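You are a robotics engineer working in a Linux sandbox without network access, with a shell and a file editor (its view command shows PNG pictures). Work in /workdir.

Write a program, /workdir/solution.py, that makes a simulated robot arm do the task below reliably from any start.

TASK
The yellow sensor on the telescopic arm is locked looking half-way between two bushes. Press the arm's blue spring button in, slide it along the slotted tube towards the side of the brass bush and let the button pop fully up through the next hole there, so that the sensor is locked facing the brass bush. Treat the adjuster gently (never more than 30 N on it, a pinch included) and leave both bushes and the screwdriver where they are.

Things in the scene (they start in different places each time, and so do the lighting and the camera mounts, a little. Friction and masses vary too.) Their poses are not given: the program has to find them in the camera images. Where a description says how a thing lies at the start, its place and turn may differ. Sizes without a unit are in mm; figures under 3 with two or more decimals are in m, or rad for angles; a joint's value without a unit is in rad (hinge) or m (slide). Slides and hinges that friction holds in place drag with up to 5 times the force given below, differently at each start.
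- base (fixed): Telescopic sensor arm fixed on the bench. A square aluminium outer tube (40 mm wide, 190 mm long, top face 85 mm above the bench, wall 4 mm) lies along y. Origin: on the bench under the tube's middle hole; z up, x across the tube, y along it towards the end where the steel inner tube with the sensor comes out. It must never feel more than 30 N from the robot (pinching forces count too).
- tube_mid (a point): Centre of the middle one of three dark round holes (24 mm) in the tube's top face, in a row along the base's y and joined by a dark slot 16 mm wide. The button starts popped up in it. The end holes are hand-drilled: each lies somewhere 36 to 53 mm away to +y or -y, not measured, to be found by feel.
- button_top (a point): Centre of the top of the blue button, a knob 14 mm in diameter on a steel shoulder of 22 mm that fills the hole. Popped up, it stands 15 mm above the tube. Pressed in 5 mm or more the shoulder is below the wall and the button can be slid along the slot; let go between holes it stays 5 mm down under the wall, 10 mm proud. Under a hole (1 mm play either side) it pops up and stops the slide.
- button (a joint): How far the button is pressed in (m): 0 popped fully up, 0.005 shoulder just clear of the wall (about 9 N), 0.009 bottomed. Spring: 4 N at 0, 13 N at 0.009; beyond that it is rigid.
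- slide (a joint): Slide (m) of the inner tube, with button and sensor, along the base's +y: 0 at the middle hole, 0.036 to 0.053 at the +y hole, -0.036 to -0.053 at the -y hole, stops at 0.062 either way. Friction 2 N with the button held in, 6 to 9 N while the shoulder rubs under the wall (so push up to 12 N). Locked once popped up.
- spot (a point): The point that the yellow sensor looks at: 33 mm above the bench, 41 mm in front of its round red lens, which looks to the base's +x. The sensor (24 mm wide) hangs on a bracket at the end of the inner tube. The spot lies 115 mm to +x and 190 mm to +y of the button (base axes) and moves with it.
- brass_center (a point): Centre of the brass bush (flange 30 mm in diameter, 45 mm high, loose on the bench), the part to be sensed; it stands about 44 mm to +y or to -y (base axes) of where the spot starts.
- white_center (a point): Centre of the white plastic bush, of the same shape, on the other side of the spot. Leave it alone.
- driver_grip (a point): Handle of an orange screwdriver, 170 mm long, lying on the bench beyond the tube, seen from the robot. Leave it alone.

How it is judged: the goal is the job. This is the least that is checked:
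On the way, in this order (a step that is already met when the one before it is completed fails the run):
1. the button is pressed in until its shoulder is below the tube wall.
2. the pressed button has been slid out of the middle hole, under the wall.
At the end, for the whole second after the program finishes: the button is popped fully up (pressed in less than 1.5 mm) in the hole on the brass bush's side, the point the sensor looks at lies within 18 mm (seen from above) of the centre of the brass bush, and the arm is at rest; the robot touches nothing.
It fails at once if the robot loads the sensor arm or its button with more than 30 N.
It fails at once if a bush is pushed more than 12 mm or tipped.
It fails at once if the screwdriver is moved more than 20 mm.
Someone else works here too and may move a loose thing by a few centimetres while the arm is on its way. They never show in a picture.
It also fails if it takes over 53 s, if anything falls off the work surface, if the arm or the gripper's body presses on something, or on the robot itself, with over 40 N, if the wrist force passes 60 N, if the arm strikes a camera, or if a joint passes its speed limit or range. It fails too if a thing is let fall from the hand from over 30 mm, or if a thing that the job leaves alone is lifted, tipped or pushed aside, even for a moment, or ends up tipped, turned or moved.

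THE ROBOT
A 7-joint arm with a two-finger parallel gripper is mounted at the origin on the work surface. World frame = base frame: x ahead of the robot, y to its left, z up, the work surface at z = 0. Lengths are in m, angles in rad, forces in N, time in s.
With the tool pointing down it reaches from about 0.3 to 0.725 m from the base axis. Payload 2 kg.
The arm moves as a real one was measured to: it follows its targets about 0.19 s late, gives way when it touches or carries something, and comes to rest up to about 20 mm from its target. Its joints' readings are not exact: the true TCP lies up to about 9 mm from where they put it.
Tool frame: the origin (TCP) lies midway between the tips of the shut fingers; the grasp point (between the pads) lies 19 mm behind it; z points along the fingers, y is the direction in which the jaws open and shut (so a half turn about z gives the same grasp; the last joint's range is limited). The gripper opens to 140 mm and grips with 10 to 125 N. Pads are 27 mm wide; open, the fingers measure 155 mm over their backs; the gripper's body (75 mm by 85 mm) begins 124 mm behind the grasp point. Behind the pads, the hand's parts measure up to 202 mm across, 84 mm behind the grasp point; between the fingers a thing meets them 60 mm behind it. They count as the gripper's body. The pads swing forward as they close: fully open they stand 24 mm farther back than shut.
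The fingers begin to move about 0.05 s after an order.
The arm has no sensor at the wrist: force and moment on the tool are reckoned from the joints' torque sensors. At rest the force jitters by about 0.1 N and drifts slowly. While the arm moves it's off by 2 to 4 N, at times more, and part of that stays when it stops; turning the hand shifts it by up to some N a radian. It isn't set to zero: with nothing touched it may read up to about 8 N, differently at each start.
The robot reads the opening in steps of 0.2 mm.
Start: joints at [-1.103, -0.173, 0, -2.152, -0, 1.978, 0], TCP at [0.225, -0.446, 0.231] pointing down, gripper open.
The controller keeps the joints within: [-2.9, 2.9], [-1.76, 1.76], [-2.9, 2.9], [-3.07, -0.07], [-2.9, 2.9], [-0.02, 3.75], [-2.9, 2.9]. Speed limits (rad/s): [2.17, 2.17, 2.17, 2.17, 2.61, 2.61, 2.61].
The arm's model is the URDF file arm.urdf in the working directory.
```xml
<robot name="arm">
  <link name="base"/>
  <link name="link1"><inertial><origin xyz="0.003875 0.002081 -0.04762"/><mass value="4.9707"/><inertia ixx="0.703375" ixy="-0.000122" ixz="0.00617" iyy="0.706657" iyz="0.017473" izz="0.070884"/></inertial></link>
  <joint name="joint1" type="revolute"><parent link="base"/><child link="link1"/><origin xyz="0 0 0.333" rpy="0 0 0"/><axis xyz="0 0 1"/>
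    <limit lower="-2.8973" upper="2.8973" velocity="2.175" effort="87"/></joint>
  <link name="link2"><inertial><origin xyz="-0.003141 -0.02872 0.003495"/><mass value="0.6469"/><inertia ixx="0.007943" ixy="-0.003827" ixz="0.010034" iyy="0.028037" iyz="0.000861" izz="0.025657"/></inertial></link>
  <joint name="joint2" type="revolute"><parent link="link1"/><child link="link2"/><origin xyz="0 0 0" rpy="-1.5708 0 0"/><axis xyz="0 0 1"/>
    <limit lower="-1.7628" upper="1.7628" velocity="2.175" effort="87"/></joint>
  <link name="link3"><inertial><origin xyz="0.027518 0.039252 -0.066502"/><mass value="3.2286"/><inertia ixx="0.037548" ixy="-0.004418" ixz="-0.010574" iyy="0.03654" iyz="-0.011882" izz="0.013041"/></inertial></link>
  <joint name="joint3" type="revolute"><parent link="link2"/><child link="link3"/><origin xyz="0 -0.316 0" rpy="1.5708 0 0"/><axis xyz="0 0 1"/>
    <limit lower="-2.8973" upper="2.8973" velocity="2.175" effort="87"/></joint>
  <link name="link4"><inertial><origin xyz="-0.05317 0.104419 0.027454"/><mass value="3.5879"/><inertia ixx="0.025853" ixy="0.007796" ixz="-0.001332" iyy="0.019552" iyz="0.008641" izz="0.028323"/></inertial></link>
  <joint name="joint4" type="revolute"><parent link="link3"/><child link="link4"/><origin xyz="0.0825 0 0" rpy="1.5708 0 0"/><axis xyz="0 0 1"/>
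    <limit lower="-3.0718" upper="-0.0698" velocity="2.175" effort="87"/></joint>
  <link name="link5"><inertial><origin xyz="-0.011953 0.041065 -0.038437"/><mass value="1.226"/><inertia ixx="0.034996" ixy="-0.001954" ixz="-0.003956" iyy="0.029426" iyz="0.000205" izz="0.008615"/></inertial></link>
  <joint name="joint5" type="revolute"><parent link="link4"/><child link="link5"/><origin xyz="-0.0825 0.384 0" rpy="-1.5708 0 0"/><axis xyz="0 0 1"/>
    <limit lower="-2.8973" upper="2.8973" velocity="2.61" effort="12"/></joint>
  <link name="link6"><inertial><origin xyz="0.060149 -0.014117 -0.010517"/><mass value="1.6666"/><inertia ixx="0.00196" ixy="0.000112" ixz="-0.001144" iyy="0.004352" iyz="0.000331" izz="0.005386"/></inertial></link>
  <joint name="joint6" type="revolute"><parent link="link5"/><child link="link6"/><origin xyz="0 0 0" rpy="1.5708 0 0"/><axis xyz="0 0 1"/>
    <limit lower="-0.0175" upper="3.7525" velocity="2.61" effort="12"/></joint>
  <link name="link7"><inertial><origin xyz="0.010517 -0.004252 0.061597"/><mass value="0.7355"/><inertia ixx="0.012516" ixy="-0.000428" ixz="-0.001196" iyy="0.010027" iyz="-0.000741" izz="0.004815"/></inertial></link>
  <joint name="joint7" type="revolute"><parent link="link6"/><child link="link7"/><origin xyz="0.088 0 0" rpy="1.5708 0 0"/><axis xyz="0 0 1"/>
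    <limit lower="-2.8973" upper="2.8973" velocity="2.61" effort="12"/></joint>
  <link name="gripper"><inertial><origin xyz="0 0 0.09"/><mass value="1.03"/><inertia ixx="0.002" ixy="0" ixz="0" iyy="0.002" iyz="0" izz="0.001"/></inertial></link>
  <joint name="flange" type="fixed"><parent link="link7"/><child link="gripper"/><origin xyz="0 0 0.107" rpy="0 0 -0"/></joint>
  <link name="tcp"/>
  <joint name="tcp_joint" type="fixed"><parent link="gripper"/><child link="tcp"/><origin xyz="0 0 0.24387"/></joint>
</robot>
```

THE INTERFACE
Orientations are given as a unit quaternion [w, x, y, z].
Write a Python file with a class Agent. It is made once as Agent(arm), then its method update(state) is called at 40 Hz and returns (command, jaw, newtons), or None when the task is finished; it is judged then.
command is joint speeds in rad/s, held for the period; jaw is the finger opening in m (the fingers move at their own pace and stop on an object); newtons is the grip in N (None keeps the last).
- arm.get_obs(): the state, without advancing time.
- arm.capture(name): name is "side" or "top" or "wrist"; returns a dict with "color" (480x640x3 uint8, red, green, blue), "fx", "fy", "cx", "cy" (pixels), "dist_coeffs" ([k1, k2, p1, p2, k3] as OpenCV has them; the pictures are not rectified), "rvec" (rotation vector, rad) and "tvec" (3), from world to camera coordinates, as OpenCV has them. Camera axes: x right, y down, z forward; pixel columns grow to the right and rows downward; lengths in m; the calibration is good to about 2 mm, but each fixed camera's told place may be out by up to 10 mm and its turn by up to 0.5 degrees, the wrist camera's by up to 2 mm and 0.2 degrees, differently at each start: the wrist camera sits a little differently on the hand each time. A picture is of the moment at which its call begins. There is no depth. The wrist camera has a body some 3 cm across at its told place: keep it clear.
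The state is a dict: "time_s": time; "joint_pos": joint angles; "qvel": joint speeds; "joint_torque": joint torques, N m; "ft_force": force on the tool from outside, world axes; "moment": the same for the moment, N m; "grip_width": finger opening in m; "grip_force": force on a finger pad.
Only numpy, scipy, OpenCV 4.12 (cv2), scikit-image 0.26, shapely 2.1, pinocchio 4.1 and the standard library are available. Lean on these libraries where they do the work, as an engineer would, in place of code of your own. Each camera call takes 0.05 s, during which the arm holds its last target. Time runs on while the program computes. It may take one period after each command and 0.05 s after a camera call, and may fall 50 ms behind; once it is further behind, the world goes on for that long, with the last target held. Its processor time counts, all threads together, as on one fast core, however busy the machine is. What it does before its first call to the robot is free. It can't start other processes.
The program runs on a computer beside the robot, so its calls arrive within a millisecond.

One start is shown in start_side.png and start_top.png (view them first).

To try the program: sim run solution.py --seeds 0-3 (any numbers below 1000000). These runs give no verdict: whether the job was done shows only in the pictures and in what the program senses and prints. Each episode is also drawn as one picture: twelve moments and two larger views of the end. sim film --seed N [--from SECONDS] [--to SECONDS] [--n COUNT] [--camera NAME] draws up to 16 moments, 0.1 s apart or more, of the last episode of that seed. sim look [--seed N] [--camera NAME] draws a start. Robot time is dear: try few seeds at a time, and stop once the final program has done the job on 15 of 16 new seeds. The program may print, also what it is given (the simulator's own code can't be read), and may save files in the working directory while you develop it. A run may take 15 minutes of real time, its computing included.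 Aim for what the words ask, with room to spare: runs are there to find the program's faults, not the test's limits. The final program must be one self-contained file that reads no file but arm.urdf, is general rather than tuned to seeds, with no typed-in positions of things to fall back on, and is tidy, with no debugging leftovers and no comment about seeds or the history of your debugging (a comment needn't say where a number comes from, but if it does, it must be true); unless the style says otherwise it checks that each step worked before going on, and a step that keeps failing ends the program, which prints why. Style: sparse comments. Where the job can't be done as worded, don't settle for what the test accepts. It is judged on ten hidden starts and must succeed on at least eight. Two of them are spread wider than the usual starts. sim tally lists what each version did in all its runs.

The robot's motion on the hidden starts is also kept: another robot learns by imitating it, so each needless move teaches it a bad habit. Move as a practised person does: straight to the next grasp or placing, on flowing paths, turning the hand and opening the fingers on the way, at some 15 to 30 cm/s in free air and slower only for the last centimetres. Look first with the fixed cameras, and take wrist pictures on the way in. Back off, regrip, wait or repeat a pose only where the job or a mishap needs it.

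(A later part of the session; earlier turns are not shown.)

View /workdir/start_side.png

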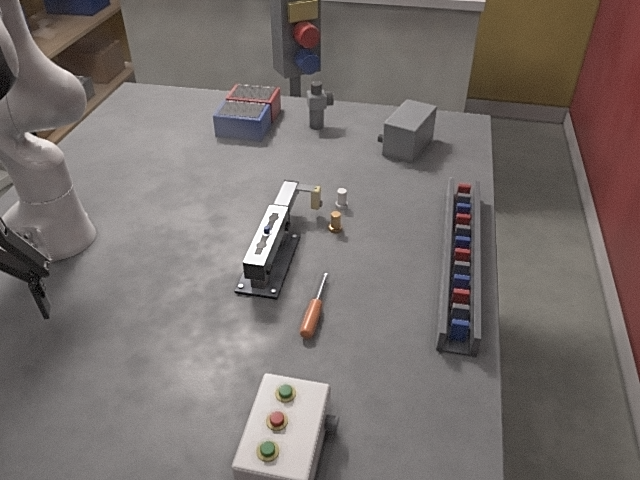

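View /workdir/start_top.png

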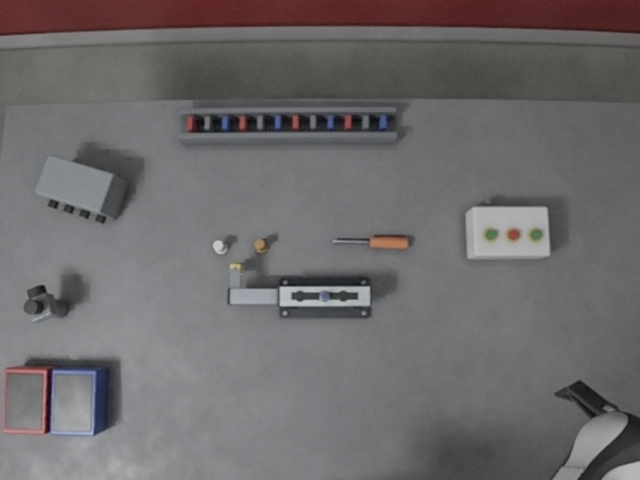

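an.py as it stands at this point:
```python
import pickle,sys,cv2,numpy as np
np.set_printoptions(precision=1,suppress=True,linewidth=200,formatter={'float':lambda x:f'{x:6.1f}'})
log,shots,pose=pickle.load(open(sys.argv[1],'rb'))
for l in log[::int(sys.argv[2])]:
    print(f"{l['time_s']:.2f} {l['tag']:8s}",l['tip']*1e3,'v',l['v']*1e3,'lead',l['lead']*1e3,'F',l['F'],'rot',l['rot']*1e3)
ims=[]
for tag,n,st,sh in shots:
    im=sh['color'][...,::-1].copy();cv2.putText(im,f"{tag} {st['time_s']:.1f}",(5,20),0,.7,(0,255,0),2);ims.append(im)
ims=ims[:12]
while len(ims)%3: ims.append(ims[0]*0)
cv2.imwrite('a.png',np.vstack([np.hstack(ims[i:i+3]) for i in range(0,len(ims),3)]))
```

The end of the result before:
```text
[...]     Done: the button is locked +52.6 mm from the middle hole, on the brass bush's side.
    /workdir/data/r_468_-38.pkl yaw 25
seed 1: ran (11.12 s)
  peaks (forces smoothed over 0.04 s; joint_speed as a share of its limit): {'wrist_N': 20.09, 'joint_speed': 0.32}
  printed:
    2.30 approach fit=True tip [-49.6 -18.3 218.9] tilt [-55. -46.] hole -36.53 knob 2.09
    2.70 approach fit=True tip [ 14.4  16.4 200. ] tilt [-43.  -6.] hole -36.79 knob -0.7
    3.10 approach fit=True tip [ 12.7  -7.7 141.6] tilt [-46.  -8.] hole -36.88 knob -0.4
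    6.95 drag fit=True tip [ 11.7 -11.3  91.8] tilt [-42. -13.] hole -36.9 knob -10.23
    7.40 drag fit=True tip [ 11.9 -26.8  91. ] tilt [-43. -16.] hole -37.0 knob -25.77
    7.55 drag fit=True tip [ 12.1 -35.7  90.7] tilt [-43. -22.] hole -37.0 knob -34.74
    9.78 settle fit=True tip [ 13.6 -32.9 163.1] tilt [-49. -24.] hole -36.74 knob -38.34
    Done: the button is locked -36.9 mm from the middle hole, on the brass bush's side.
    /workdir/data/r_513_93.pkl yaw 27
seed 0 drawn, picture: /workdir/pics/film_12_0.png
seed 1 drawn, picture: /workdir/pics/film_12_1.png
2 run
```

```bash
cd /workdir; python3 an.py data/r_468_-38.pkl 4; python3 an.py data/r_513_93.pkl 4
```

View /workdir/a.png

View /workdir/pics/film_12_0.png

```text
0.00 approach [-392.5 -273.4  226.5] v [  -0.8   -0.2   -0.1] lead [   1.1    0.7    0.0] F [   1.8    0.4   -1.7] rot [   7.6    7.8 -1539.3]
0.15 approach [-392.5 -273.4  226.5] v [  -0.3    1.0   -1.4] lead [  15.6   10.4    0.1] F [   1.7    0.1   -2.1] rot [   7.5    7.8 -1539.3]
0.25 approach [-390.9 -272.7  225.9] v [  47.1   19.5  -16.1] lead [  41.7   29.5    1.9] F [  -0.7   -0.5   -2.6] rot [   8.3    9.0 -1533.1]
0.35 approach [-380.4 -267.5  223.5] v [ 168.6   92.9  -28.9] lead [  59.1   48.4    7.8] F [  -1.6   -1.2   -1.6] rot [  11.1   14.6 -1474.5]
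0.45 approach [-358.3 -253.8  221.2] v [ 262.9  179.9  -12.2] lead [  54.8   54.5   11.4] F [  -1.3   -0.2   -3.3] rot [  12.4   22.4 -1362.1]
0.55 approach [-331.3 -232.8  221.4] v [ 264.0  227.7   15.4] lead [  38.8   43.3    7.1] F [   1.0    0.8   -2.9] rot [   8.3   27.1 -1226.8]
0.65 approach [-308.7 -211.0  223.5] v [ 184.7  195.9   24.5] lead [  37.7   29.7   -1.2] F [   1.3    2.2   -1.5] rot [   2.4   23.5 -1095.9]
0.75 approach [-292.7 -194.5  225.0] v [ 152.1  140.1    3.1] lead [  54.3   28.8   -5.9] F [  -0.6    2.6   -1.7] rot [  -2.4   15.2 -981.2]
0.85 approach [-274.5 -180.8  223.7] v [ 221.7  143.4  -27.7] lead [  63.8   34.3   -2.6] F [  -2.6    1.0   -1.6] rot [  -0.8   11.3 -868.9]
0.95 approach [-248.3 -165.2  220.5] v [ 290.0  169.6  -30.3] lead [  52.5   35.8    4.9] F [  -2.7    1.0   -2.6] rot [   4.1   14.0 -755.2]
1.05 approach [-220.3 -147.7  218.7] v [ 257.4  174.7   -2.6] lead [  38.2   32.4    8.3] F [  -0.1    0.9   -3.4] rot [   3.7   17.5 -647.0]
1.15 approach [-198.3 -131.4  220.0] v [ 185.2  150.5   23.6] lead [  41.1   31.2    4.1] F [  -1.1    1.3   -2.5] rot [  -1.1   14.4 -547.8]
1.25 approach [-181.0 -117.0  222.4] v [ 175.2  142.0   20.6] lead [  55.2   34.1   -2.3] F [  -4.2    0.1   -1.7] rot [  -4.8    5.7 -456.2]
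1.35 approach [-160.8 -101.6  223.1] v [ 234.0  170.0   -8.5] lead [  61.1   34.0   -3.7] F [  -5.5   -0.2   -1.4] rot [  -5.1    1.1 -369.6]
1.45 approach [-136.5  -81.9  220.7] v [ 250.5  210.2  -31.3] lead [  58.0   22.6    2.2] F [  -4.0    0.3   -2.5] rot [  -4.1    4.5 -287.6]
1.55 approach [-111.8  -62.6  218.6] v [ 239.3  166.0   -5.3] lead [  56.2   11.6    6.8] F [  -3.4    1.7   -3.0] rot [  -6.3    7.0 -211.8]
1.65 approach [ -88.9  -49.5  219.9] v [ 217.5  100.1   27.2] lead [  58.6   13.1    2.4] F [  -2.8    2.4   -3.9] rot [  -7.7    1.6 -146.4]
1.75 approach [ -67.7  -40.5  222.3] v [ 212.0   88.3   12.9] lead [  60.9   22.5   -4.0] F [  -5.2    1.1   -2.9] rot [  -4.1   -5.7  -93.6]
1.90 approach [ -27.5  -22.9  218.4] v [ 211.3  151.4  -34.0] lead [  44.9   19.1   -6.3] F [  -4.3   -0.9   -2.4] rot [  61.7   13.6   -2.1]
2.00 approach [  -7.6   -9.9  214.5] v [ 206.2   97.5  -46.2] lead [  33.8   12.4  -18.0] F [  -4.3    0.5   -2.6] rot [  62.9   11.7   20.8]
2.10 approach [  13.1   -1.1  209.0] v [ 184.9   84.5  -68.2] lead [   5.4    6.5  -33.9] F [  -4.5   -0.4   -1.6] rot [  39.9   -9.0   -0.7]
2.20 approach [  20.1    6.3  198.7] v [  14.5   81.5 -139.2] lead [ -11.5   -8.6  -41.0] F [  -3.2    2.0   -1.5] rot [  12.1  -17.9  -14.4]
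2.35 approach [  12.1   12.5  174.7] v [ -68.4   -8.2 -148.2] lead [   4.1  -24.7  -29.1] F [  -4.8    0.7   -4.0] rot [   0.0    9.5    3.8]
2.45 approach [  10.2    7.9  161.7] v [  25.6  -90.2 -118.4] lead [   6.9  -20.8  -34.0] F [  -5.1    1.5   -2.3] rot [   4.7    7.5   -4.8]
2.55 approach [  13.2   -2.3  149.0] v [  13.5  -86.3 -143.4] lead [  -2.4    4.8  -38.5] F [  -4.0   -0.8   -1.2] rot [   0.7   -8.6  -14.8]
2.70 approach [   8.6   -3.4  123.7] v [ -40.6   83.1 -168.4] lead [   4.0    8.1  -10.6] F [  -4.7   -0.7   -3.5] rot [  -3.1    5.3   -2.7]
2.80 approach [   6.8    4.9  111.3] v [  11.9   60.4  -71.3] lead [  11.6  -14.1   12.1] F [  -5.3    0.8   -4.5] rot [   6.7   15.2   12.0]
2.90 approach [  10.8    5.2  110.1] v [  62.9  -46.9   33.2] lead [   2.5  -18.7   12.4] F [  -4.4    0.9   -3.8] rot [   2.0    5.1   15.2]
3.00 approach [  14.5   -0.5  114.4] v [   7.6  -58.0   40.5] lead [  -8.4   -6.0   -5.0] F [  -3.8    0.9   -3.2] rot [  -7.1   -8.3    4.3]
3.10 approach [  13.3   -4.5  115.7] v [ -22.0  -18.4  -13.9] lead [  -8.0    6.9  -14.6] F [  -3.8   -0.5   -2.1] rot [  -9.1  -10.4   -4.7]
3.20 approach [   9.9   -3.3  111.7] v [ -41.3   36.8  -59.7] lead [   0.5    6.9  -10.1] F [  -4.9    0.0   -1.7] rot [  -3.7   -3.2   -5.9]
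3.30 approach [   7.0    1.2  105.9] v [ -10.6   43.3  -46.8] lead [  10.4   -3.8    1.0] F [  -5.5    0.8   -3.1] rot [   4.2    7.4    0.3]
3.40 approach [   8.2    3.3  103.4] v [  32.8   -7.1   -3.6] lead [  10.1  -11.0    6.6] F [  -5.4    0.8   -2.9] rot [   6.1    8.1    5.1]
3.50 press    [  11.9    1.2  104.4] v [  33.0  -21.0   15.8] lead [   1.4   -6.3   -0.5] F [   0.3    0.8    0.5] rot [  -0.1   -1.6    2.2]
3.60 press    [  13.2    0.2  105.2] v [  -6.4   -2.4   -3.3] lead [  -0.9   -4.1   -8.4] F [   0.1    0.4   -0.5] rot [  -2.8   -4.2    0.5]
3.70 press    [  12.5    0.2  104.1] v [ -10.5    4.4  -21.3] lead [   0.9   -4.2  -11.7] F [   0.4    0.5   -0.2] rot [  -2.9   -1.5    1.9]
3.80 press    [  12.2    0.5  101.1] v [   2.9   -0.0  -29.6] lead [   1.5   -4.9  -10.1] F [  -0.3   -0.7    2.6] rot [  -1.2   -0.1    1.8]
3.90 press    [  12.2    0.5   99.4] v [  -0.4   -0.9   -6.3] lead [   1.4   -4.7  -12.5] F [  -1.4    0.7    5.9] rot [  -0.7    0.6    1.1]
4.00 press    [  12.2    0.4   98.9] v [  -0.4   -3.7   -6.8] lead [   1.5   -4.3  -17.7] F [  -1.5    2.4    7.2] rot [  -1.4    0.3    0.4]
4.10 press    [  12.2   -0.1   97.5] v [   0.3   -7.2  -20.6] lead [   1.5   -2.6  -20.1] F [  -1.1    2.2    8.1] rot [  -4.0   -1.1    0.6]
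4.20 press    [  12.2   -0.6   95.2] v [   0.2   -1.8  -21.3] lead [   1.4   -1.3  -20.7] F [  -1.1    2.2   10.0] rot [  -5.8   -1.7    1.0]
4.30 press    [  12.2   -0.6   93.5] v [   0.9   -0.3  -13.5] lead [   1.3   -1.0  -22.1] F [  -1.1    0.9   10.9] rot [  -5.6   -0.9    1.0]
4.40 drag     [  12.3   -0.9   92.4] v [   6.1  -13.1    1.8] lead [   0.9    1.2  -24.8] F [  -3.7    1.6   14.5] rot [  -6.2   -0.7    1.0]
4.50 drag     [  12.3   -2.2   92.3] v [   2.1  -11.6   -0.4] lead [   1.0   14.4  -24.7] F [  -3.0    0.6   17.0] rot [  -9.6   -1.2    0.8]
4.60 drag     [  12.5   -2.1   92.3] v [  -0.2    3.1    1.0] lead [   0.7   23.9  -23.0] F [  -5.2   -2.0   20.0] rot [ -10.4   -1.4    0.0]
4.70 drag     [  12.4   -0.9   92.3] v [   0.0   21.6    1.2] lead [   0.7   30.8  -21.9] F [  -4.7   -3.1   18.5] rot [ -12.7   -1.3    0.4]
4.80 drag     [  12.4    2.4   92.5] v [   0.4   43.9    2.0] lead [   0.3   31.8  -21.8] F [  -4.1   -3.9   16.7] rot [ -16.4   -0.5    2.3]
4.90 drag     [  12.4    7.2   92.7] v [   0.3   47.8    2.3] lead [  -0.1   29.6  -22.1] F [  -3.3   -2.8   15.7] rot [ -20.1    1.0    4.6]
5.00 drag     [  12.4   11.7   92.9] v [  -1.0   40.3    1.3] lead [  -0.6   28.4  -22.7] F [  -3.9   -2.9   15.4] rot [ -20.9    1.0    5.1]
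5.10 drag     [  12.4   15.0   93.1] v [   0.2   25.7    1.4] lead [  -0.8   30.2  -22.5] F [  -3.5   -3.7   17.0] rot [ -19.2   -0.3    3.6]
5.20 drag     [  12.5   17.5   93.2] v [   0.2   29.0    1.1] lead [  -1.1   33.6  -22.2] F [  -4.1   -3.9   17.4] rot [ -19.6   -0.7    3.3]
5.30 drag     [  12.6   21.3   93.3] v [   0.5   45.9    2.0] lead [  -1.7   33.7  -22.0] F [  -2.9   -3.6   16.8] rot [ -20.6   -0.3    3.6]
5.40 drag     [  11.2   24.6   93.2] v [   0.3   52.9    2.0] lead [  -1.8   30.3  -22.5] F [  -3.3   -3.3   17.0] rot [ -33.0   -9.6   -0.7]
5.55 drag     [  11.2   31.2   93.5] v [   0.9   31.2    1.5] lead [  -2.3   27.6  -22.6] F [  -2.4   -3.0   16.3] rot [ -32.9  -10.0   -0.1]
5.65 drag     [  11.2   33.9   93.5] v [   0.1   24.8    0.6] lead [  -2.6   30.9  -22.6] F [  -3.1   -2.9   16.0] rot [ -32.9  -10.2   -0.6]
5.75 drag     [  11.3   36.8   93.6] v [  -0.3   35.8    0.6] lead [  -3.0   33.2  -22.3] F [  -2.1   -4.2   17.7] rot [ -32.6  -10.5   -1.4]
5.85 drag     [  10.9   41.1   94.0] v [  -0.2   49.4    1.3] lead [  -3.4   32.0  -22.1] F [  -2.9   -3.1   16.7] rot [ -29.7  -12.5   -0.5]
6.00 drag     [  11.0   48.4   94.3] v [   0.5   40.9    1.7] lead [  -4.0   23.0  -22.2] F [  -2.1   -2.4   16.4] rot [ -30.6  -12.7    0.6]
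6.15 drag     [  10.3   51.9   95.6] v [   0.7    4.7    0.4] lead [  -3.7   18.5  -22.7] F [  -1.7   -2.2   14.4] rot [ -24.8  -33.7    1.3]
6.25 drag     [  10.3   51.9   95.6] v [  -0.2   -0.5   -0.1] lead [  -3.6   19.4  -22.9] F [  -1.8   -3.1   14.7] rot [ -24.5  -33.8    1.0]
6.35 drag     [  10.3   51.9   95.6] v [  -0.1    0.7   -0.4] lead [  -3.6   20.4  -23.1] F [  -1.5   -2.8   15.0] rot [ -24.5  -33.8    1.0]
6.45 drag     [  10.3   51.9   95.6] v [  -0.1    0.1   -0.0] lead [  -3.6   21.3  -23.2] F [  -1.5   -2.8   15.2] rot [ -24.5  -33.8    0.8]
6.55 drag     [  10.3   52.0   95.6] v [   0.1    0.3    0.1] lead [  -3.6   22.3  -23.2] F [  -1.6   -3.0   15.5] rot [ -24.5  -33.8    0.5]
6.65 drag     [  10.3   52.1   95.6] v [   0.4    2.1    0.1] lead [  -3.6   22.9  -23.0] F [  -2.1   -2.9   16.3] rot [ -24.6  -33.7    0.5]
6.75 release  [  10.3   52.3   95.6] v [  -0.7    3.3    0.3] lead [  -0.4    7.7  -21.5] F [  -1.8   -2.4   16.2] rot [ -24.8  -33.7    0.5]
6.85 release  [  10.5   52.2   95.7] v [   0.6   -1.4    0.3] lead [   0.5    2.3  -17.2] F [  -3.9   -1.0   15.6] rot [ -25.1  -34.4    0.3]
6.95 release  [  10.5   52.0   95.7] v [  -0.7    0.1    0.5] lead [   1.1    0.5  -10.9] F [  -3.6    1.3   16.6] rot [ -25.3  -34.5   -0.2]
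7.05 release  [  10.5   51.9   95.9] v [  -0.0   -0.3    1.0] lead [   1.3   -0.3   -4.9] F [  -3.5    1.3   12.6] rot [ -25.5  -34.7   -0.2]
7.15 release  [  10.7   51.6   96.4] v [   1.9   -5.4    9.8] lead [   1.0    0.1   -0.0] F [  -4.5    2.5   12.6] rot [ -26.6  -35.6   -0.2]
7.25 release  [  10.6   51.0   97.9] v [  -0.0   -7.2   21.8] lead [   1.3    1.4    2.2] F [  -3.0    1.3    9.4] rot [ -29.1  -36.0   -0.4]
7.35 release  [  10.5   50.4  100.3] v [  -1.5   -4.2   23.4] lead [   1.6    2.9    2.4] F [  -3.1    0.6    7.7] rot [ -31.7  -35.6   -0.5]
7.45 release  [  10.4   50.5  101.5] v [   0.8    1.3   10.8] lead [   1.8    2.7    6.0] F [  -2.0    0.6    5.4] rot [ -31.6  -34.7   -1.1]
7.55 release  [  10.4   50.5  102.8] v [  -0.2   -0.2   16.4] lead [   1.9    2.7    8.9] F [  -0.6    1.0    5.0] rot [ -30.8  -33.4   -2.2]
7.65 rise     [  10.3   50.4  104.7] v [  -1.2   -1.5   19.2] lead [   2.2    3.1   11.8] F [  -0.4    0.6    2.7] rot [ -29.9  -33.1   -5.2]
7.75 rise     [  11.1   50.2  106.5] v [  17.0   -1.3   17.5] lead [  -0.5    3.8   31.0] F [   1.3    0.1   -1.3] rot [ -30.1  -35.8   -6.3]
7.85 rise     [  11.6   51.2  110.2] v [ -12.5   22.5   71.4] lead [  -1.6    1.8   58.3] F [   0.9   -0.5   -1.7] rot [ -25.5  -35.3   -4.8]
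7.95 rise     [  10.6   53.6  123.9] v [   7.1   16.1  206.6] lead [  -0.5   -1.4   59.8] F [  -0.2   -0.4   -3.0] rot [ -13.8  -29.6   -3.9]
8.05 rise     [  12.9   53.4  148.4] v [  28.2  -19.4  259.7] lead [  -8.6    2.4   28.7] F [   1.2   -0.0   -0.3] rot [ -16.6  -38.4   -2.0]
8.15 settle   [  13.1   51.8  169.9] v [ -25.2   -7.5  146.2] lead [  -9.3    6.4  -12.2] F [   1.0   -0.1    2.6] rot [ -33.1  -48.0   -1.2]
8.25 settle   [   9.6   52.0  175.7] v [ -27.3    7.4  -24.9] lead [  -0.2    5.5  -23.4] F [  -0.9    0.5    3.2] rot [ -40.5  -45.5   -1.7]
8.35 settle   [   5.1   54.3  167.9] v [ -43.6   30.5 -105.5] lead [  11.5   -0.7   -2.3] F [  -0.1   -1.2    0.6] rot [ -29.2  -32.1   -2.3]
8.45 settle   [   4.7   55.6  160.1] v [  29.9   -8.1  -42.8] lead [  11.1   -3.4   16.0] F [   1.1   -0.0   -0.6] rot [ -16.3  -25.8   -2.3]
8.55 settle   [   7.7   54.1  160.1] v [  32.1  -14.8   37.4] lead [   3.4    0.5   14.6] F [   0.2    0.0   -1.2] rot [ -16.2  -32.5   -2.7]
8.65 settle   [  11.0   52.5  164.7] v [  24.1  -14.3   43.5] lead [  -4.9    4.5    2.7] F [   0.3   -0.3    0.3] rot [ -22.3  -41.1   -2.2]
8.75 settle   [  11.6   51.8  166.9] v [  -6.8    2.4    2.6] lead [  -5.6    5.8   -2.0] F [   1.1    0.0    0.3] rot [ -26.1  -44.0   -2.2]
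8.85 settle   [  10.3   52.3  166.1] v [ -14.6    3.4  -13.6] lead [  -2.3    4.6    0.4] F [   0.9    0.5   -0.0] rot [ -24.8  -41.1   -2.4]
8.95 settle   [  12.3   56.6  162.9] v [  -4.0    1.3   -4.0] lead [   0.1    3.9    2.6] F [   0.1   -0.4    0.1] rot [ -34.1  -17.6   -2.7]
0.00 approach [-502.2 -363.1  226.5] v [   0.1   -0.2   -0.0] lead [   1.0    0.7    0.0] F [  -1.3   -1.8   -0.5] rot [   7.8    7.6 -1591.7]
0.15 approach [-502.2 -363.1  226.5] v [   0.2    1.1   -1.3] lead [  15.3   10.7    0.1] F [  -1.4   -1.9   -0.7] rot [   7.8    7.6 -1591.7]
0.25 approach [-500.8 -362.5  225.8] v [  43.9   20.8  -17.8] lead [  41.4   30.4    2.1] F [  -3.0   -1.7   -0.5] rot [   8.7    9.0 -1587.5]
0.35 approach [-490.6 -357.1  223.3] v [ 163.9   94.8  -30.1] lead [  59.0   49.8    8.3] F [  -1.5   -3.2   -0.7] rot [  11.9   15.0 -1541.9]
0.45 approach [-469.0 -343.2  220.9] v [ 256.4  181.9  -13.3] lead [  55.1   56.6   11.7] F [  -0.6   -2.9   -0.4] rot [  13.4   23.4 -1450.4]
0.55 approach [-442.5 -322.0  220.9] v [ 260.4  230.7   13.1] lead [  39.1   45.9    7.2] F [   1.2   -2.4   -1.1] rot [   9.1   28.3 -1340.5]
0.65 approach [-420.2 -299.8  222.8] v [ 181.8  203.0   22.2] lead [  37.5   32.5   -1.2] F [   2.6   -0.3    0.2] rot [   2.6   24.6 -1235.0]
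0.75 approach [-404.5 -282.1  224.1] v [ 149.0  152.6    1.1] lead [  53.6   29.9   -5.7] F [   0.6    0.1   -0.8] rot [  -1.3   18.0 -1141.9]
0.85 approach [-386.5 -267.6  222.6] v [ 220.0  143.7  -28.8] lead [  62.2   35.2   -2.3] F [  -0.9   -0.8    0.0] rot [   1.0   15.0 -1049.2]
0.95 approach [-360.9 -252.3  219.3] v [ 282.2  166.5  -31.3] lead [  50.6   38.6    5.1] F [   0.2   -0.6   -1.0] rot [   4.6   17.5 -952.8]
1.05 approach [-333.8 -235.0  217.4] v [ 248.0  173.2   -4.5] lead [  36.9   37.2    8.4] F [   2.2   -0.8   -1.0] rot [   2.6   20.5 -859.3]
1.15 approach [-312.6 -218.6  218.3] v [ 180.8  153.4   20.6] lead [  39.6   37.4    4.4] F [   3.4   -0.1   -1.7] rot [  -3.6   16.1 -773.4]
1.25 approach [-295.3 -203.8  220.3] v [ 177.2  147.5   15.6] lead [  51.8   41.1   -1.4] F [   0.5   -0.1    0.5] rot [  -8.3    6.1 -693.1]
1.35 approach [-275.0 -187.7  220.6] v [ 230.8  179.1  -10.5] lead [  55.5   41.8   -2.1] F [   0.1   -0.5   -0.3] rot [  -9.6    1.6 -613.8]
1.45 approach [-250.1 -168.4  218.8] v [ 254.3  205.9  -22.4] lead [  48.2   35.0    2.4] F [   2.2    0.4   -0.6] rot [  -8.7    5.4 -534.6]
1.55 approach [-226.6 -148.0  216.8] v [ 210.6  192.2  -13.6] lead [  47.5   25.4    6.8] F [   3.3    1.7   -1.0] rot [  -8.6    8.8 -459.2]
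1.65 approach [-207.2 -131.4  217.0] v [ 189.2  140.7   17.2] lead [  58.0   24.7    5.6] F [   1.5    1.0   -1.0] rot [  -8.4    6.9 -390.5]
1.75 approach [-186.9 -118.1  219.3] v [ 223.0  137.5   22.9] lead [  66.1   31.7   -0.8] F [   0.8    0.7   -0.6] rot [  -7.4    1.1 -327.2]
1.85 approach [-162.8 -101.9  220.2] v [ 254.8  190.8   -8.8] lead [  64.7   31.6   -3.1] F [   1.2    0.4    0.3] rot [  -3.3    0.1 -264.9]
1.95 approach [-137.2  -82.0  218.0] v [ 254.1  194.7  -29.4] lead [  60.6   22.0    1.9] F [   2.9    2.1   -0.3] rot [   2.8    4.0 -196.3]
2.05 approach [-112.9  -65.3  215.8] v [ 230.2  137.5  -10.0] lead [  60.7   18.7    6.3] F [   3.4    1.5   -1.3] rot [   4.4    2.7 -138.4]
2.15 approach [ -90.4  -53.1  216.4] v [ 223.9  114.9   18.3] lead [  63.6   23.9    3.9] F [   1.5    2.3   -1.1] rot [   5.1   -3.4 -102.4]
2.25 approach [ -67.2  -40.2  218.4] v [ 242.8  151.5   15.7] lead [  60.5   24.4   -1.3] F [   2.7    2.2   -0.1] rot [  10.0  -10.6  -70.9]
2.40 approach [ -27.6   -2.7  217.9] v [ 197.1  143.3  -20.6] lead [  43.0    8.9   -8.2] F [   2.9    3.0   -0.1] rot [  67.9   35.7   -5.8]
2.50 approach [  -8.9    8.0  214.9] v [ 199.8   57.2  -43.7] lead [  38.2    0.5  -20.5] F [   2.2    3.3   -0.7] rot [  60.6   31.0    7.9]
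2.60 approach [  10.9   11.3  208.8] v [ 175.6   30.8  -74.9] lead [  17.2   -1.0  -32.3] F [   2.0    2.5   -0.4] rot [  32.4    2.1   -0.8]
2.70 approach [  14.4   16.4  200.0] v [  45.2   45.3 -126.4] lead [   3.4  -15.8  -39.2] F [   2.9    3.7    0.5] rot [  -6.1  -49.5   -8.7]
2.85 approach [  13.4   16.9  177.6] v [ -30.6  -38.3 -146.2] lead [   5.5  -27.0  -30.6] F [   1.9    2.9   -0.2] rot [  -7.0  -27.2    0.4]
2.95 approach [  10.9    8.9  163.5] v [ -16.4 -118.7 -140.3] lead [  10.2  -16.6  -31.5] F [   1.4    3.1    0.1] rot [   0.6  -12.1    0.0]
3.05 approach [  11.1   -2.5  149.5] v [  22.3  -86.7 -141.2] lead [   8.8   11.8  -33.8] F [   2.3    0.6    0.4] rot [   3.1   -7.3   -3.2]
3.20 approach [  14.8   -3.3  126.1] v [   2.1   99.6 -152.7] lead [  -0.3   13.6  -11.6] F [   2.6    0.0    0.5] rot [  14.8   -4.6   -3.8]
3.30 approach [  14.1    7.5  114.2] v [ -15.0   91.7  -78.1] lead [  -1.6  -16.3    8.9] F [   1.8    2.4   -1.8] rot [  18.9    1.3    2.8]
3.40 approach [  13.1   10.5  111.2] v [   1.2  -32.9   14.5] lead [  -1.7  -31.8   14.5] F [   1.8    4.6   -1.2] rot [   9.5    2.8    6.4]
3.50 approach [  13.3    2.9  115.1] v [  -6.5 -112.7   50.9] lead [  -4.8  -17.6    1.2] F [   3.6    4.0   -1.3] rot [  -2.0   -3.2   -1.7]
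3.60 approach [  12.0   -7.8  118.8] v [ -16.4  -77.4   11.7] lead [  -2.9   12.9  -16.0] F [   2.4    1.0    0.9] rot [ -10.2   -8.1  -18.1]
3.70 approach [   9.3   -9.0  116.1] v [ -38.7   52.9  -60.6] lead [   4.8   22.7   -9.4] F [   1.6    0.8   -0.5] rot [  -7.8   -2.9  -14.4]
3.80 approach [   6.8    0.5  109.7] v [   1.1  116.3  -50.9] lead [  13.7    1.4    3.6] F [   1.6    2.1   -1.8] rot [   1.7    7.8    1.9]
3.90 approach [  10.0    8.8  107.9] v [  51.0   30.1   11.6] lead [   7.3  -24.1    6.6] F [   1.8    3.9   -0.7] rot [   5.3    4.7   16.9]
4.00 approach [  14.0    6.4  109.5] v [  12.6  -72.8   15.4] lead [  -3.9  -24.3    2.5] F [   1.9    4.3   -1.1] rot [   1.5   -6.3   13.7]
4.10 approach [  12.7   -3.4  110.2] v [ -30.3 -105.8   -4.0] lead [  -2.5    0.5   -3.2] F [   2.8    3.2   -0.9] rot [  -3.0   -7.3   -1.9]
4.20 approach [  10.5  -10.1  109.5] v [  -8.7  -10.1  -12.4] lead [   2.6   23.8   -1.6] F [   1.2   -0.1   -0.1] rot [  -4.2   -5.6  -12.7]
4.30 approach [  11.2   -5.2  108.0] v [  20.8   98.5  -13.7] lead [   0.5   17.4    2.1] F [   1.5    0.7   -0.3] rot [  -0.8   -3.6   -4.4]
4.40 approach [  13.8    5.7  107.5] v [  23.5   98.8    6.1] lead [  -8.0  -11.8   -0.3] F [   1.9    2.3   -0.9] rot [   1.5   -2.9   12.7]
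4.50 approach [  14.8   10.4  107.6] v [  -7.6  -16.5   -2.7] lead [ -13.7  -30.9   -0.4] F [   1.8    2.9   -0.3] rot [   1.8   -2.9   10.4]
4.60 approach [  12.4    2.8  107.1] v [ -38.8 -126.6   -6.9] lead [ -10.0  -16.1    0.3] F [   2.5    3.4    0.5] rot [   0.8   -1.2   -5.3]
4.70 approach [   8.6   -9.5  106.4] v [ -29.1  -91.0   -5.1] lead [   0.5   19.3   -0.4] F [   1.5    1.0   -0.5] rot [  -1.7    1.1  -21.8]
4.80 approach [   7.6  -10.8  105.8] v [  11.3   63.7   -7.2] lead [   5.4   31.2    1.2] F [   2.3    0.2    0.4] rot [  -1.2    2.3  -12.6]
4.90 approach [  10.4    1.3  105.4] v [  36.9  155.8    2.5] lead [  -0.7    3.0    0.2] F [   1.8    1.8   -0.6] rot [   0.3    2.9   11.4]
5.00 approach [  13.6   13.5  105.9] v [  15.9   59.3    3.0] lead [  -9.5  -35.5   -1.1] F [   1.9    5.0   -0.3] rot [   0.8    2.0   25.3]
5.10 approach [  12.6   10.1  105.6] v [ -35.5 -125.1   -7.7] lead [  -8.7  -36.2   -0.3] F [   3.3    5.3   -0.0] rot [   0.6    2.5    7.7]
5.20 approach [   7.6   -7.0  104.7] v [ -56.8 -184.6   -9.1] lead [   5.1    8.0    1.0] F [   2.3    2.2   -0.8] rot [   0.1    4.4  -22.2]
5.30 approach [   4.1  -17.7  104.1] v [  -1.9   -3.9   -3.8] lead [  19.3   46.3    2.5] F [   0.7   -2.0   -0.4] rot [   0.1    5.7  -23.5]
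5.40 approach [   8.2   -6.6  104.2] v [  75.5  213.3    6.8] lead [  11.5   27.1    2.0] F [   1.0   -1.6    0.1] rot [   1.4    3.2    3.7]
5.50 press    [  15.5   16.3  105.4] v [  56.5  201.8   11.1] lead [  -6.5  -29.6   -6.7] F [   1.2    4.8   -0.5] rot [   2.0   -1.5   29.9]
5.60 press    [  17.0   23.5  105.4] v [ -26.0  -72.6  -15.3] lead [  -8.3  -42.5  -12.4] F [   0.9    8.7    0.8] rot [   1.5   -1.7   21.7]
5.70 press    [  11.8    6.4  102.5] v [ -67.3 -219.7  -40.8] lead [   5.0    3.7  -11.0] F [   0.9    4.1    0.9] rot [  -5.0    0.5   -0.1]
5.80 press    [   9.3   -5.2   98.7] v [   4.8   12.8  -35.8] lead [  10.2   28.2   -7.9] F [  -0.5    3.0    5.8] rot [  -2.7   -1.1   -7.5]
5.90 press    [  10.1   -2.7   97.5] v [  16.3   27.4    8.1] lead [   7.9   22.4  -11.9] F [  -2.3   -2.5    6.8] rot [ -10.7    1.5   13.5]
6.00 press    [  11.9    1.1   98.0] v [  14.6   31.0    2.5] lead [   3.1   12.7  -19.5] F [  -3.2   -1.6    6.8] rot [ -17.2    0.6   22.5]
6.10 press    [  12.1    1.4   97.5] v [  -0.4   -4.0  -15.7] lead [   2.8   12.6  -24.0] F [  -0.7   -0.3    7.6] rot [ -17.1   -0.8   14.5]
6.20 press    [  12.1    1.8   95.0] v [   0.7   -0.2  -25.5] lead [   2.6   11.9  -23.9] F [  -2.6    0.2    9.6] rot [ -14.2   -2.3   13.0]
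6.30 press    [  12.2    1.8   92.9] v [   0.2   -0.0  -15.5] lead [   2.4   12.1  -24.6] F [  -2.7    1.0   11.1] rot [ -12.4   -2.4   13.7]
6.40 drag     [  12.3    1.6   92.1] v [   1.0    2.2   -0.4] lead [   2.3    9.1  -25.4] F [  -4.7    2.6   18.5] rot [ -13.2   -2.1   13.6]
6.50 drag     [  12.2    1.5   92.1] v [  -0.6   -0.1   -0.1] lead [   2.3   -0.6  -24.5] F [  -3.7    2.9   17.6] rot [ -13.8   -2.0   12.2]
6.60 drag     [  12.2    1.1   92.1] v [  -1.1   -6.5    0.2] lead [   2.5   -9.8  -23.7] F [  -2.7    4.7   18.2] rot [ -13.9   -2.0   11.7]
6.70 drag     [  12.2    0.4   92.1] v [   1.8   -5.6   -0.1] lead [   2.3  -18.4  -22.5] F [  -2.9    9.1   19.4] rot [ -13.8   -2.2   10.3]
6.80 drag     [  12.1   -1.7   92.1] v [  -2.3  -35.9   -1.6] lead [   2.4  -22.8  -21.2] F [  -2.1    9.6   17.9] rot [ -13.4   -2.5    6.4]
6.90 drag     [  12.1   -6.6   91.9] v [  -0.9  -61.1   -3.1] lead [   2.3  -20.0  -20.4] F [  -2.4    9.4   16.2] rot [ -11.8   -3.2    3.7]
7.05 drag     [  11.7  -16.7   91.5] v [  -0.6  -41.8   -1.9] lead [   1.9  -13.8  -19.4] F [  -2.9    7.6   16.5] rot [ -12.2   -0.2    2.1]
7.15 drag     [  11.7  -19.5   91.5] v [  -1.2  -16.4   -1.1] lead [   1.8  -17.4  -18.6] F [  -4.5    8.4   17.4] rot [ -11.3   -0.8    1.5]
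7.25 drag     [  11.6  -21.1   91.4] v [  -0.7  -20.5   -0.7] lead [   1.9  -23.3  -18.3] F [  -4.3    9.4   15.9] rot [ -12.1   -0.8    2.8]
7.35 drag     [  11.6  -24.4   91.3] v [  -0.8  -44.7   -2.0] lead [   1.8  -24.8  -18.1] F [  -3.7    9.6   15.7] rot [ -12.5   -1.1    3.5]
7.50 drag     [  11.9  -32.9   90.8] v [  -0.3  -61.2   -2.3] lead [   1.4  -15.5  -17.7] F [  -3.4    9.6   15.7] rot [ -10.6    0.5    1.7]
7.65 release  [  12.1  -38.8   90.6] v [   0.1  -10.3   -0.6] lead [   1.8    1.4  -20.3] F [  -2.6    7.1   15.4] rot [ -10.2    6.4    1.3]
7.75 release  [  12.1  -38.8   90.5] v [   0.4    4.7   -0.8] lead [   2.2    8.7  -20.8] F [  -2.6    6.5   16.1] rot [ -10.0    7.0    2.0]
7.85 release  [  12.2  -38.4   90.5] v [  -0.2   -1.0   -0.1] lead [   2.3   11.0  -16.3] F [  -3.6    3.8   17.2] rot [  -9.9    7.1    2.7]
7.95 release  [  12.3  -38.2   90.5] v [  -0.5    1.3   -0.2] lead [   2.2   11.9  -10.6] F [  -4.2    2.6   16.5] rot [  -9.9    7.0    3.0]
8.05 release  [  12.3  -38.2   90.6] v [  -0.3   -0.3    1.5] lead [   2.2   12.3   -4.8] F [  -3.9    1.9   13.7] rot [ -10.1    6.9    3.2]
8.15 release  [  12.3  -38.2   91.4] v [   0.0    1.1   15.2] lead [   2.3   12.5   -0.8] F [  -3.0    2.9   12.8] rot [ -11.2    6.9    3.4]
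8.25 release  [  12.2  -38.2   93.6] v [  -0.8   -0.9   26.1] lead [   2.4   12.7   -0.4] F [  -3.4    3.5    9.6] rot [ -12.8    6.3    1.4]
8.35 release  [  12.2  -38.3   96.0] v [  -0.1   -1.8   19.4] lead [   2.6   13.0   -0.0] F [  -3.2    1.2    7.6] rot [ -13.5    5.2   -2.3]
8.45 release  [  12.1  -38.3   97.3] v [  -0.3   -0.1    7.4] lead [   2.7   13.1    3.3] F [  -2.7    1.9    5.2] rot [ -13.8    4.6   -4.4]
8.55 release  [  12.1  -38.3   98.2] v [  -0.1    0.2   12.3] lead [   2.7   13.0    7.3] F [  -2.1    0.9    5.1] rot [ -13.7    4.3   -5.2]
8.65 rise     [  12.3  -38.1  100.1] v [  17.4   20.5   21.5] lead [   1.8   12.1   10.0] F [  -1.2    1.1    2.4] rot [ -12.8    4.0   -4.5]
8.75 rise     [  14.5  -33.7  101.1] v [  14.1   46.5    6.8] lead [  -3.9    0.2   31.3] F [   1.1    3.5   -0.6] rot [  -3.3   -0.3   -5.6]
8.85 rise     [  14.3  -30.8  104.1] v [ -14.5   12.0   69.2] lead [  -3.9   -8.8   60.0] F [   0.2    3.7   -1.2] rot [   2.1    3.7   -3.0]
8.95 rise     [  13.8  -30.5  117.9] v [  12.8  -12.1  209.1] lead [  -4.5   -9.0   60.6] F [   1.1    3.6   -3.1] rot [   9.7    7.0   -2.6]
9.05 rise     [  15.7  -33.6  142.6] v [  14.3  -45.7  260.6] lead [ -11.7    0.8   31.6] F [   1.4    2.2    0.3] rot [   7.1   -1.8   -1.3]
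9.15 settle   [  14.4  -36.7  164.3] v [ -34.8   -5.0  155.5] lead [  -9.5    7.6   -6.2] F [   1.0    1.6    3.0] rot [  -8.3   -6.6   -0.3]
9.25 settle   [  10.8  -35.8  172.0] v [ -20.8   14.6    2.8] lead [  -0.6    4.7  -22.0] F [   0.8    4.2    2.0] rot [ -15.4   -2.1   -0.5]
9.35 settle   [   7.7  -33.8  166.8] v [ -39.9   30.4  -90.1] lead [   7.5   -0.2   -7.0] F [   0.7    3.7    1.4] rot [  -7.7    6.7   -0.3]
9.45 settle   [   6.5  -31.5  158.8] v [  15.7    5.6  -56.2] lead [   9.8   -5.4   12.4] F [   0.5    2.2   -1.0] rot [   6.6   14.1   -0.9]
9.55 settle   [   8.7  -32.4  157.0] v [  21.7  -14.8   20.1] lead [   4.1   -2.9   15.5] F [   0.9    3.5   -0.6] rot [   9.0    8.8   -2.1]
9.65 settle   [  11.4  -33.9  160.7] v [  26.7  -15.7   43.8] lead [  -3.0    0.9    5.8] F [   1.3    2.4    0.8] rot [   4.4    2.2   -1.9]
9.75 settle   [  12.5  -34.9  163.5] v [   3.4   -2.8   12.0] lead [  -5.5    3.2   -0.7] F [   0.3    3.8    1.4] rot [  -0.5   -2.0   -1.9]
```

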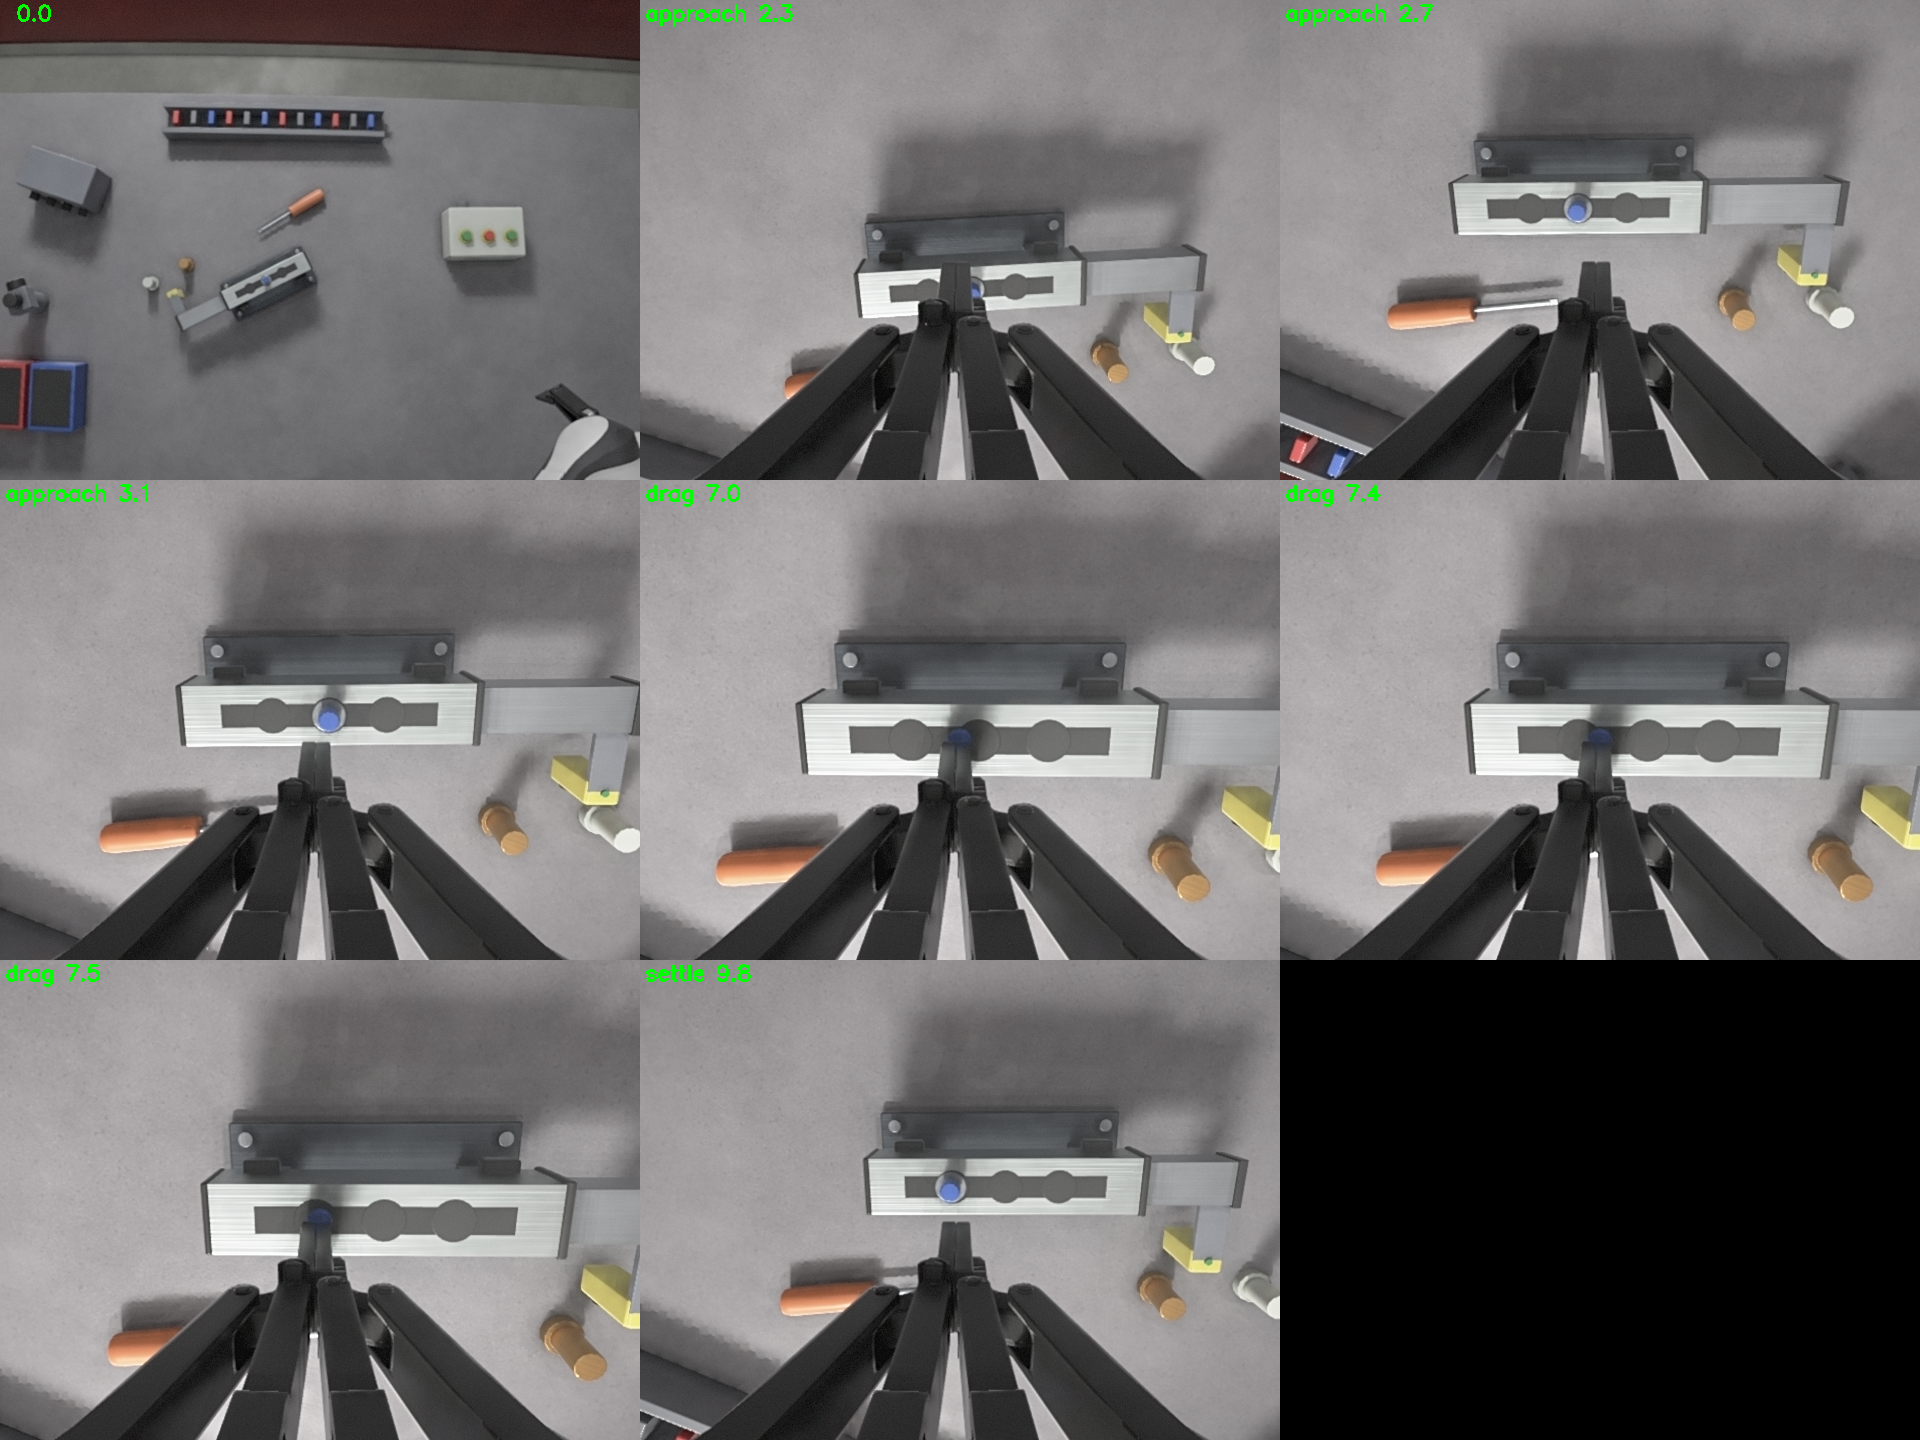

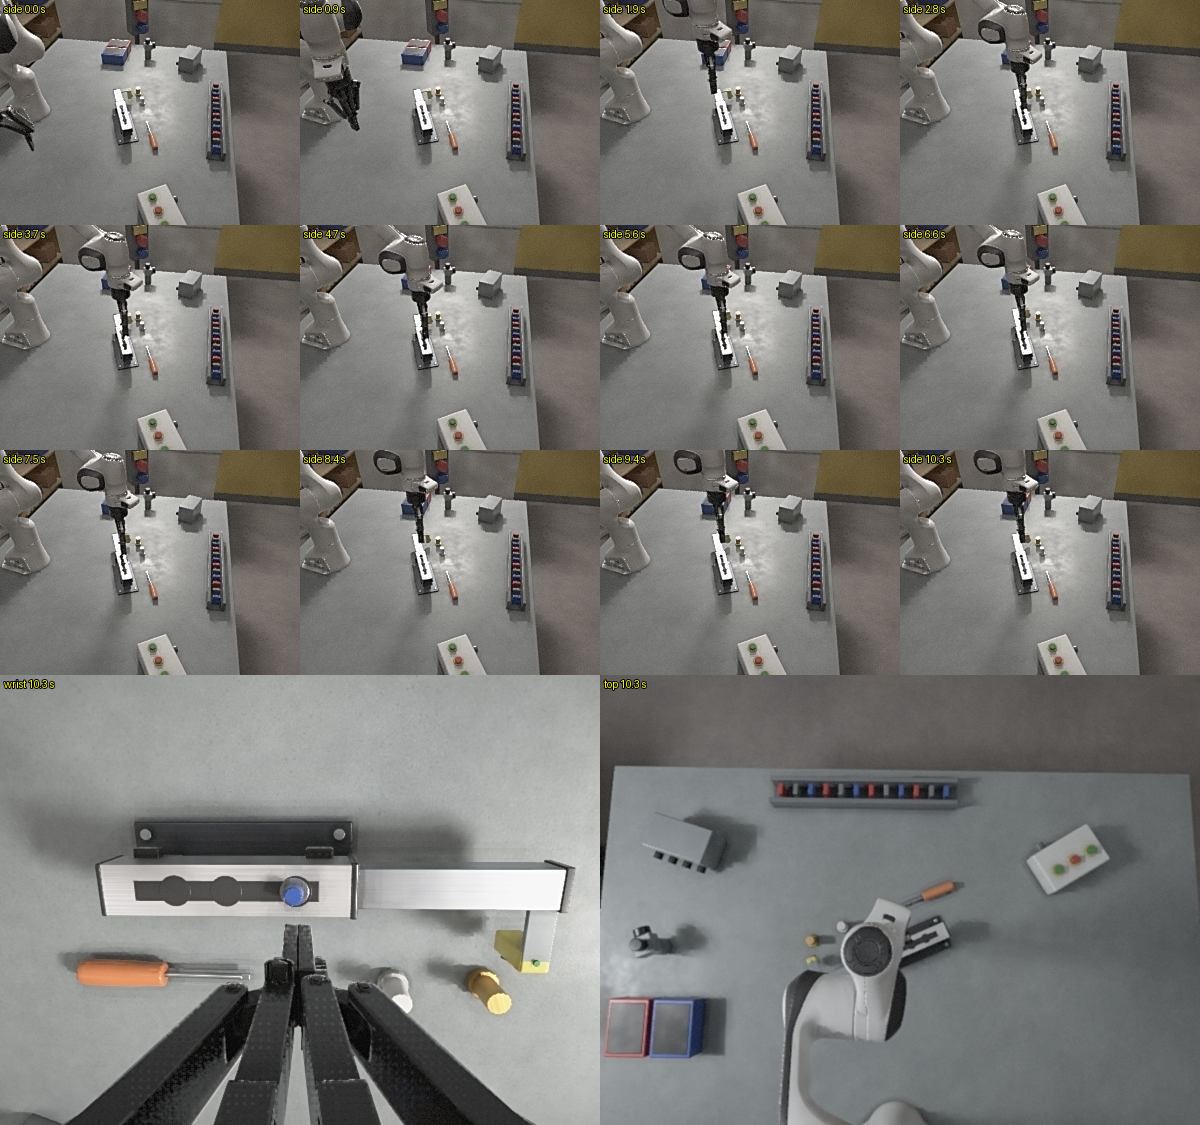

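```bash
cd /workdir; cat > plant.py <<'E'
import pickle,numpy as np,pinocchio as pin
m=pin.buildModelFromUrdf('arm.urdf');dd=m.createData();fg=m.getFrameId('gripper');ft=m.getFrameId('tcp')
H=.005
# Kq7 Kx2 Dq7 Dx2 fric7 armature tau delay
P0=np.array([40,30,50,25,35,25,10,400,15, 4,6,5,5,3,2,1,37,2, .6,.8,.6,.8,.4,.3,.3, .15,.04,.02])
class Plant:
    def __init__(s,P,q,bias=0):
        s.P=P;s.q=q.copy();s.v=np.zeros(7);s.qt=q.copy();s.qf=q.copy();s.h=[q.copy()]*30;s.z=np.zeros(7);s.bias=bias
    def step(s,cmd,T,ext=None):
        P=s.P
        J=pin.computeFrameJacobian(m,dd,s.q,fg,pin.LOCAL_WORLD_ALIGNED);A=J[:3].T@J[:3];B=J[3:].T@J[3:]
        K=np.diag(P[:7])+P[7]*A+P[8]*B;D=np.diag(P[9:16])+P[16]*A+P[17]*B
        M=pin.crba(m,dd,s.q);M=np.triu(M)+np.triu(M,1).T+np.eye(7)*P[25]
        c=pin.nonLinearEffects(m,dd,s.q,s.v)-pin.computeGeneralizedGravity(m,dd,s.q)
        k=P[27]/H;i=int(k);k-=i
        for _ in range(int(round(T/H))):
            s.qt=s.qt+cmd*H;s.h=[s.qt]+s.h[:-1]
            s.qf+=(s.h[i]*(1-k)+s.h[i+1]*k-s.qf)*(1-np.exp(-H/P[26]))
            t=K@(s.qf-s.q)-c+s.bias+(ext(s) if ext else 0)
            v=s.v
            for _ in range(2):
                v=np.linalg.solve(M+H*(D+np.diag(P[18:25]/(abs(v)+.002))),M@s.v+H*t)
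            s.v=v;s.q=s.q+v*H
def load():
    S=[]
    for n in('e_464','e_497'):
        log=pickle.load(open(f'data/{n}.pkl','rb'))[0]
        for a,b in zip(log[1:],log): a['cmd']=(a['qt']-b['qt'])/.025
        log[0]['cmd']=np.zeros(7);S.append([l for l in log if l['time_s']<7])
    for n,T in(('r_468_-38',3.7),('r_513_93',5.6)):
        S.append([l for l in pickle.load(open(f'data/{n}.pkl','rb'))[0] if l['time_s']<T])
    return S
def res(a):
    x,log=a;P=P0*np.exp(x[:28]);P[27]=min(P[27],.12)
    p=Plant(P,log[0]['joint_pos'],x[28:35]*.5);r=[]
    for a,b in zip(log,log[1:]):
        gap=b['time_s']-a['time_s']-.025
        if gap>.004:p.step(np.zeros(7),gap)
        p.step(a['cmd'],.025);r.append(np.r_[p.q-b['joint_pos'],.1*(p.v-b['qvel'])])
    return np.ravel(r)*1e3
if __name__=='__main__':
    from multiprocessing import Pool
    from scipy.optimize import least_squares
    np.set_printoptions(precision=3,suppress=True,linewidth=200)
    S=load();pool=Pool(4)
    f=lambda x:np.concatenate(pool.map(res,[(x,l) for l in S])+[x*8])
    print(np.std(f(np.zeros(35))))
    r=least_squares(f,np.zeros(35),diff_step=None,max_nfev=14);print(np.std(r.fun));P=P0*np.exp(r.x[:28]);print(P,r.x[28:]*.5);np.save('P.npy',np.r_[P,r.x[28:]*.5])
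E
export OMP_NUM_THREADS=1 OPENBLAS_NUM_THREADS=1; time python3 plant.py
```

```text
5.407459951679288
0.9952391890779135
[ 38.522  23.954  53.261  19.85   38.91   28.625   8.368 396.483  14.157   5.062   5.887   6.074   5.153   3.245   2.794   1.081  35.267   1.714   0.849   0.806   0.788   0.811   0.972   0.694
   0.383   0.024   0.014   0.06 ] [-0.011  0.583  0.008 -0.577 -0.087 -0.01   0.075]

real	0m23.889s
user	1m13.753s
sys	0m0.557s
```

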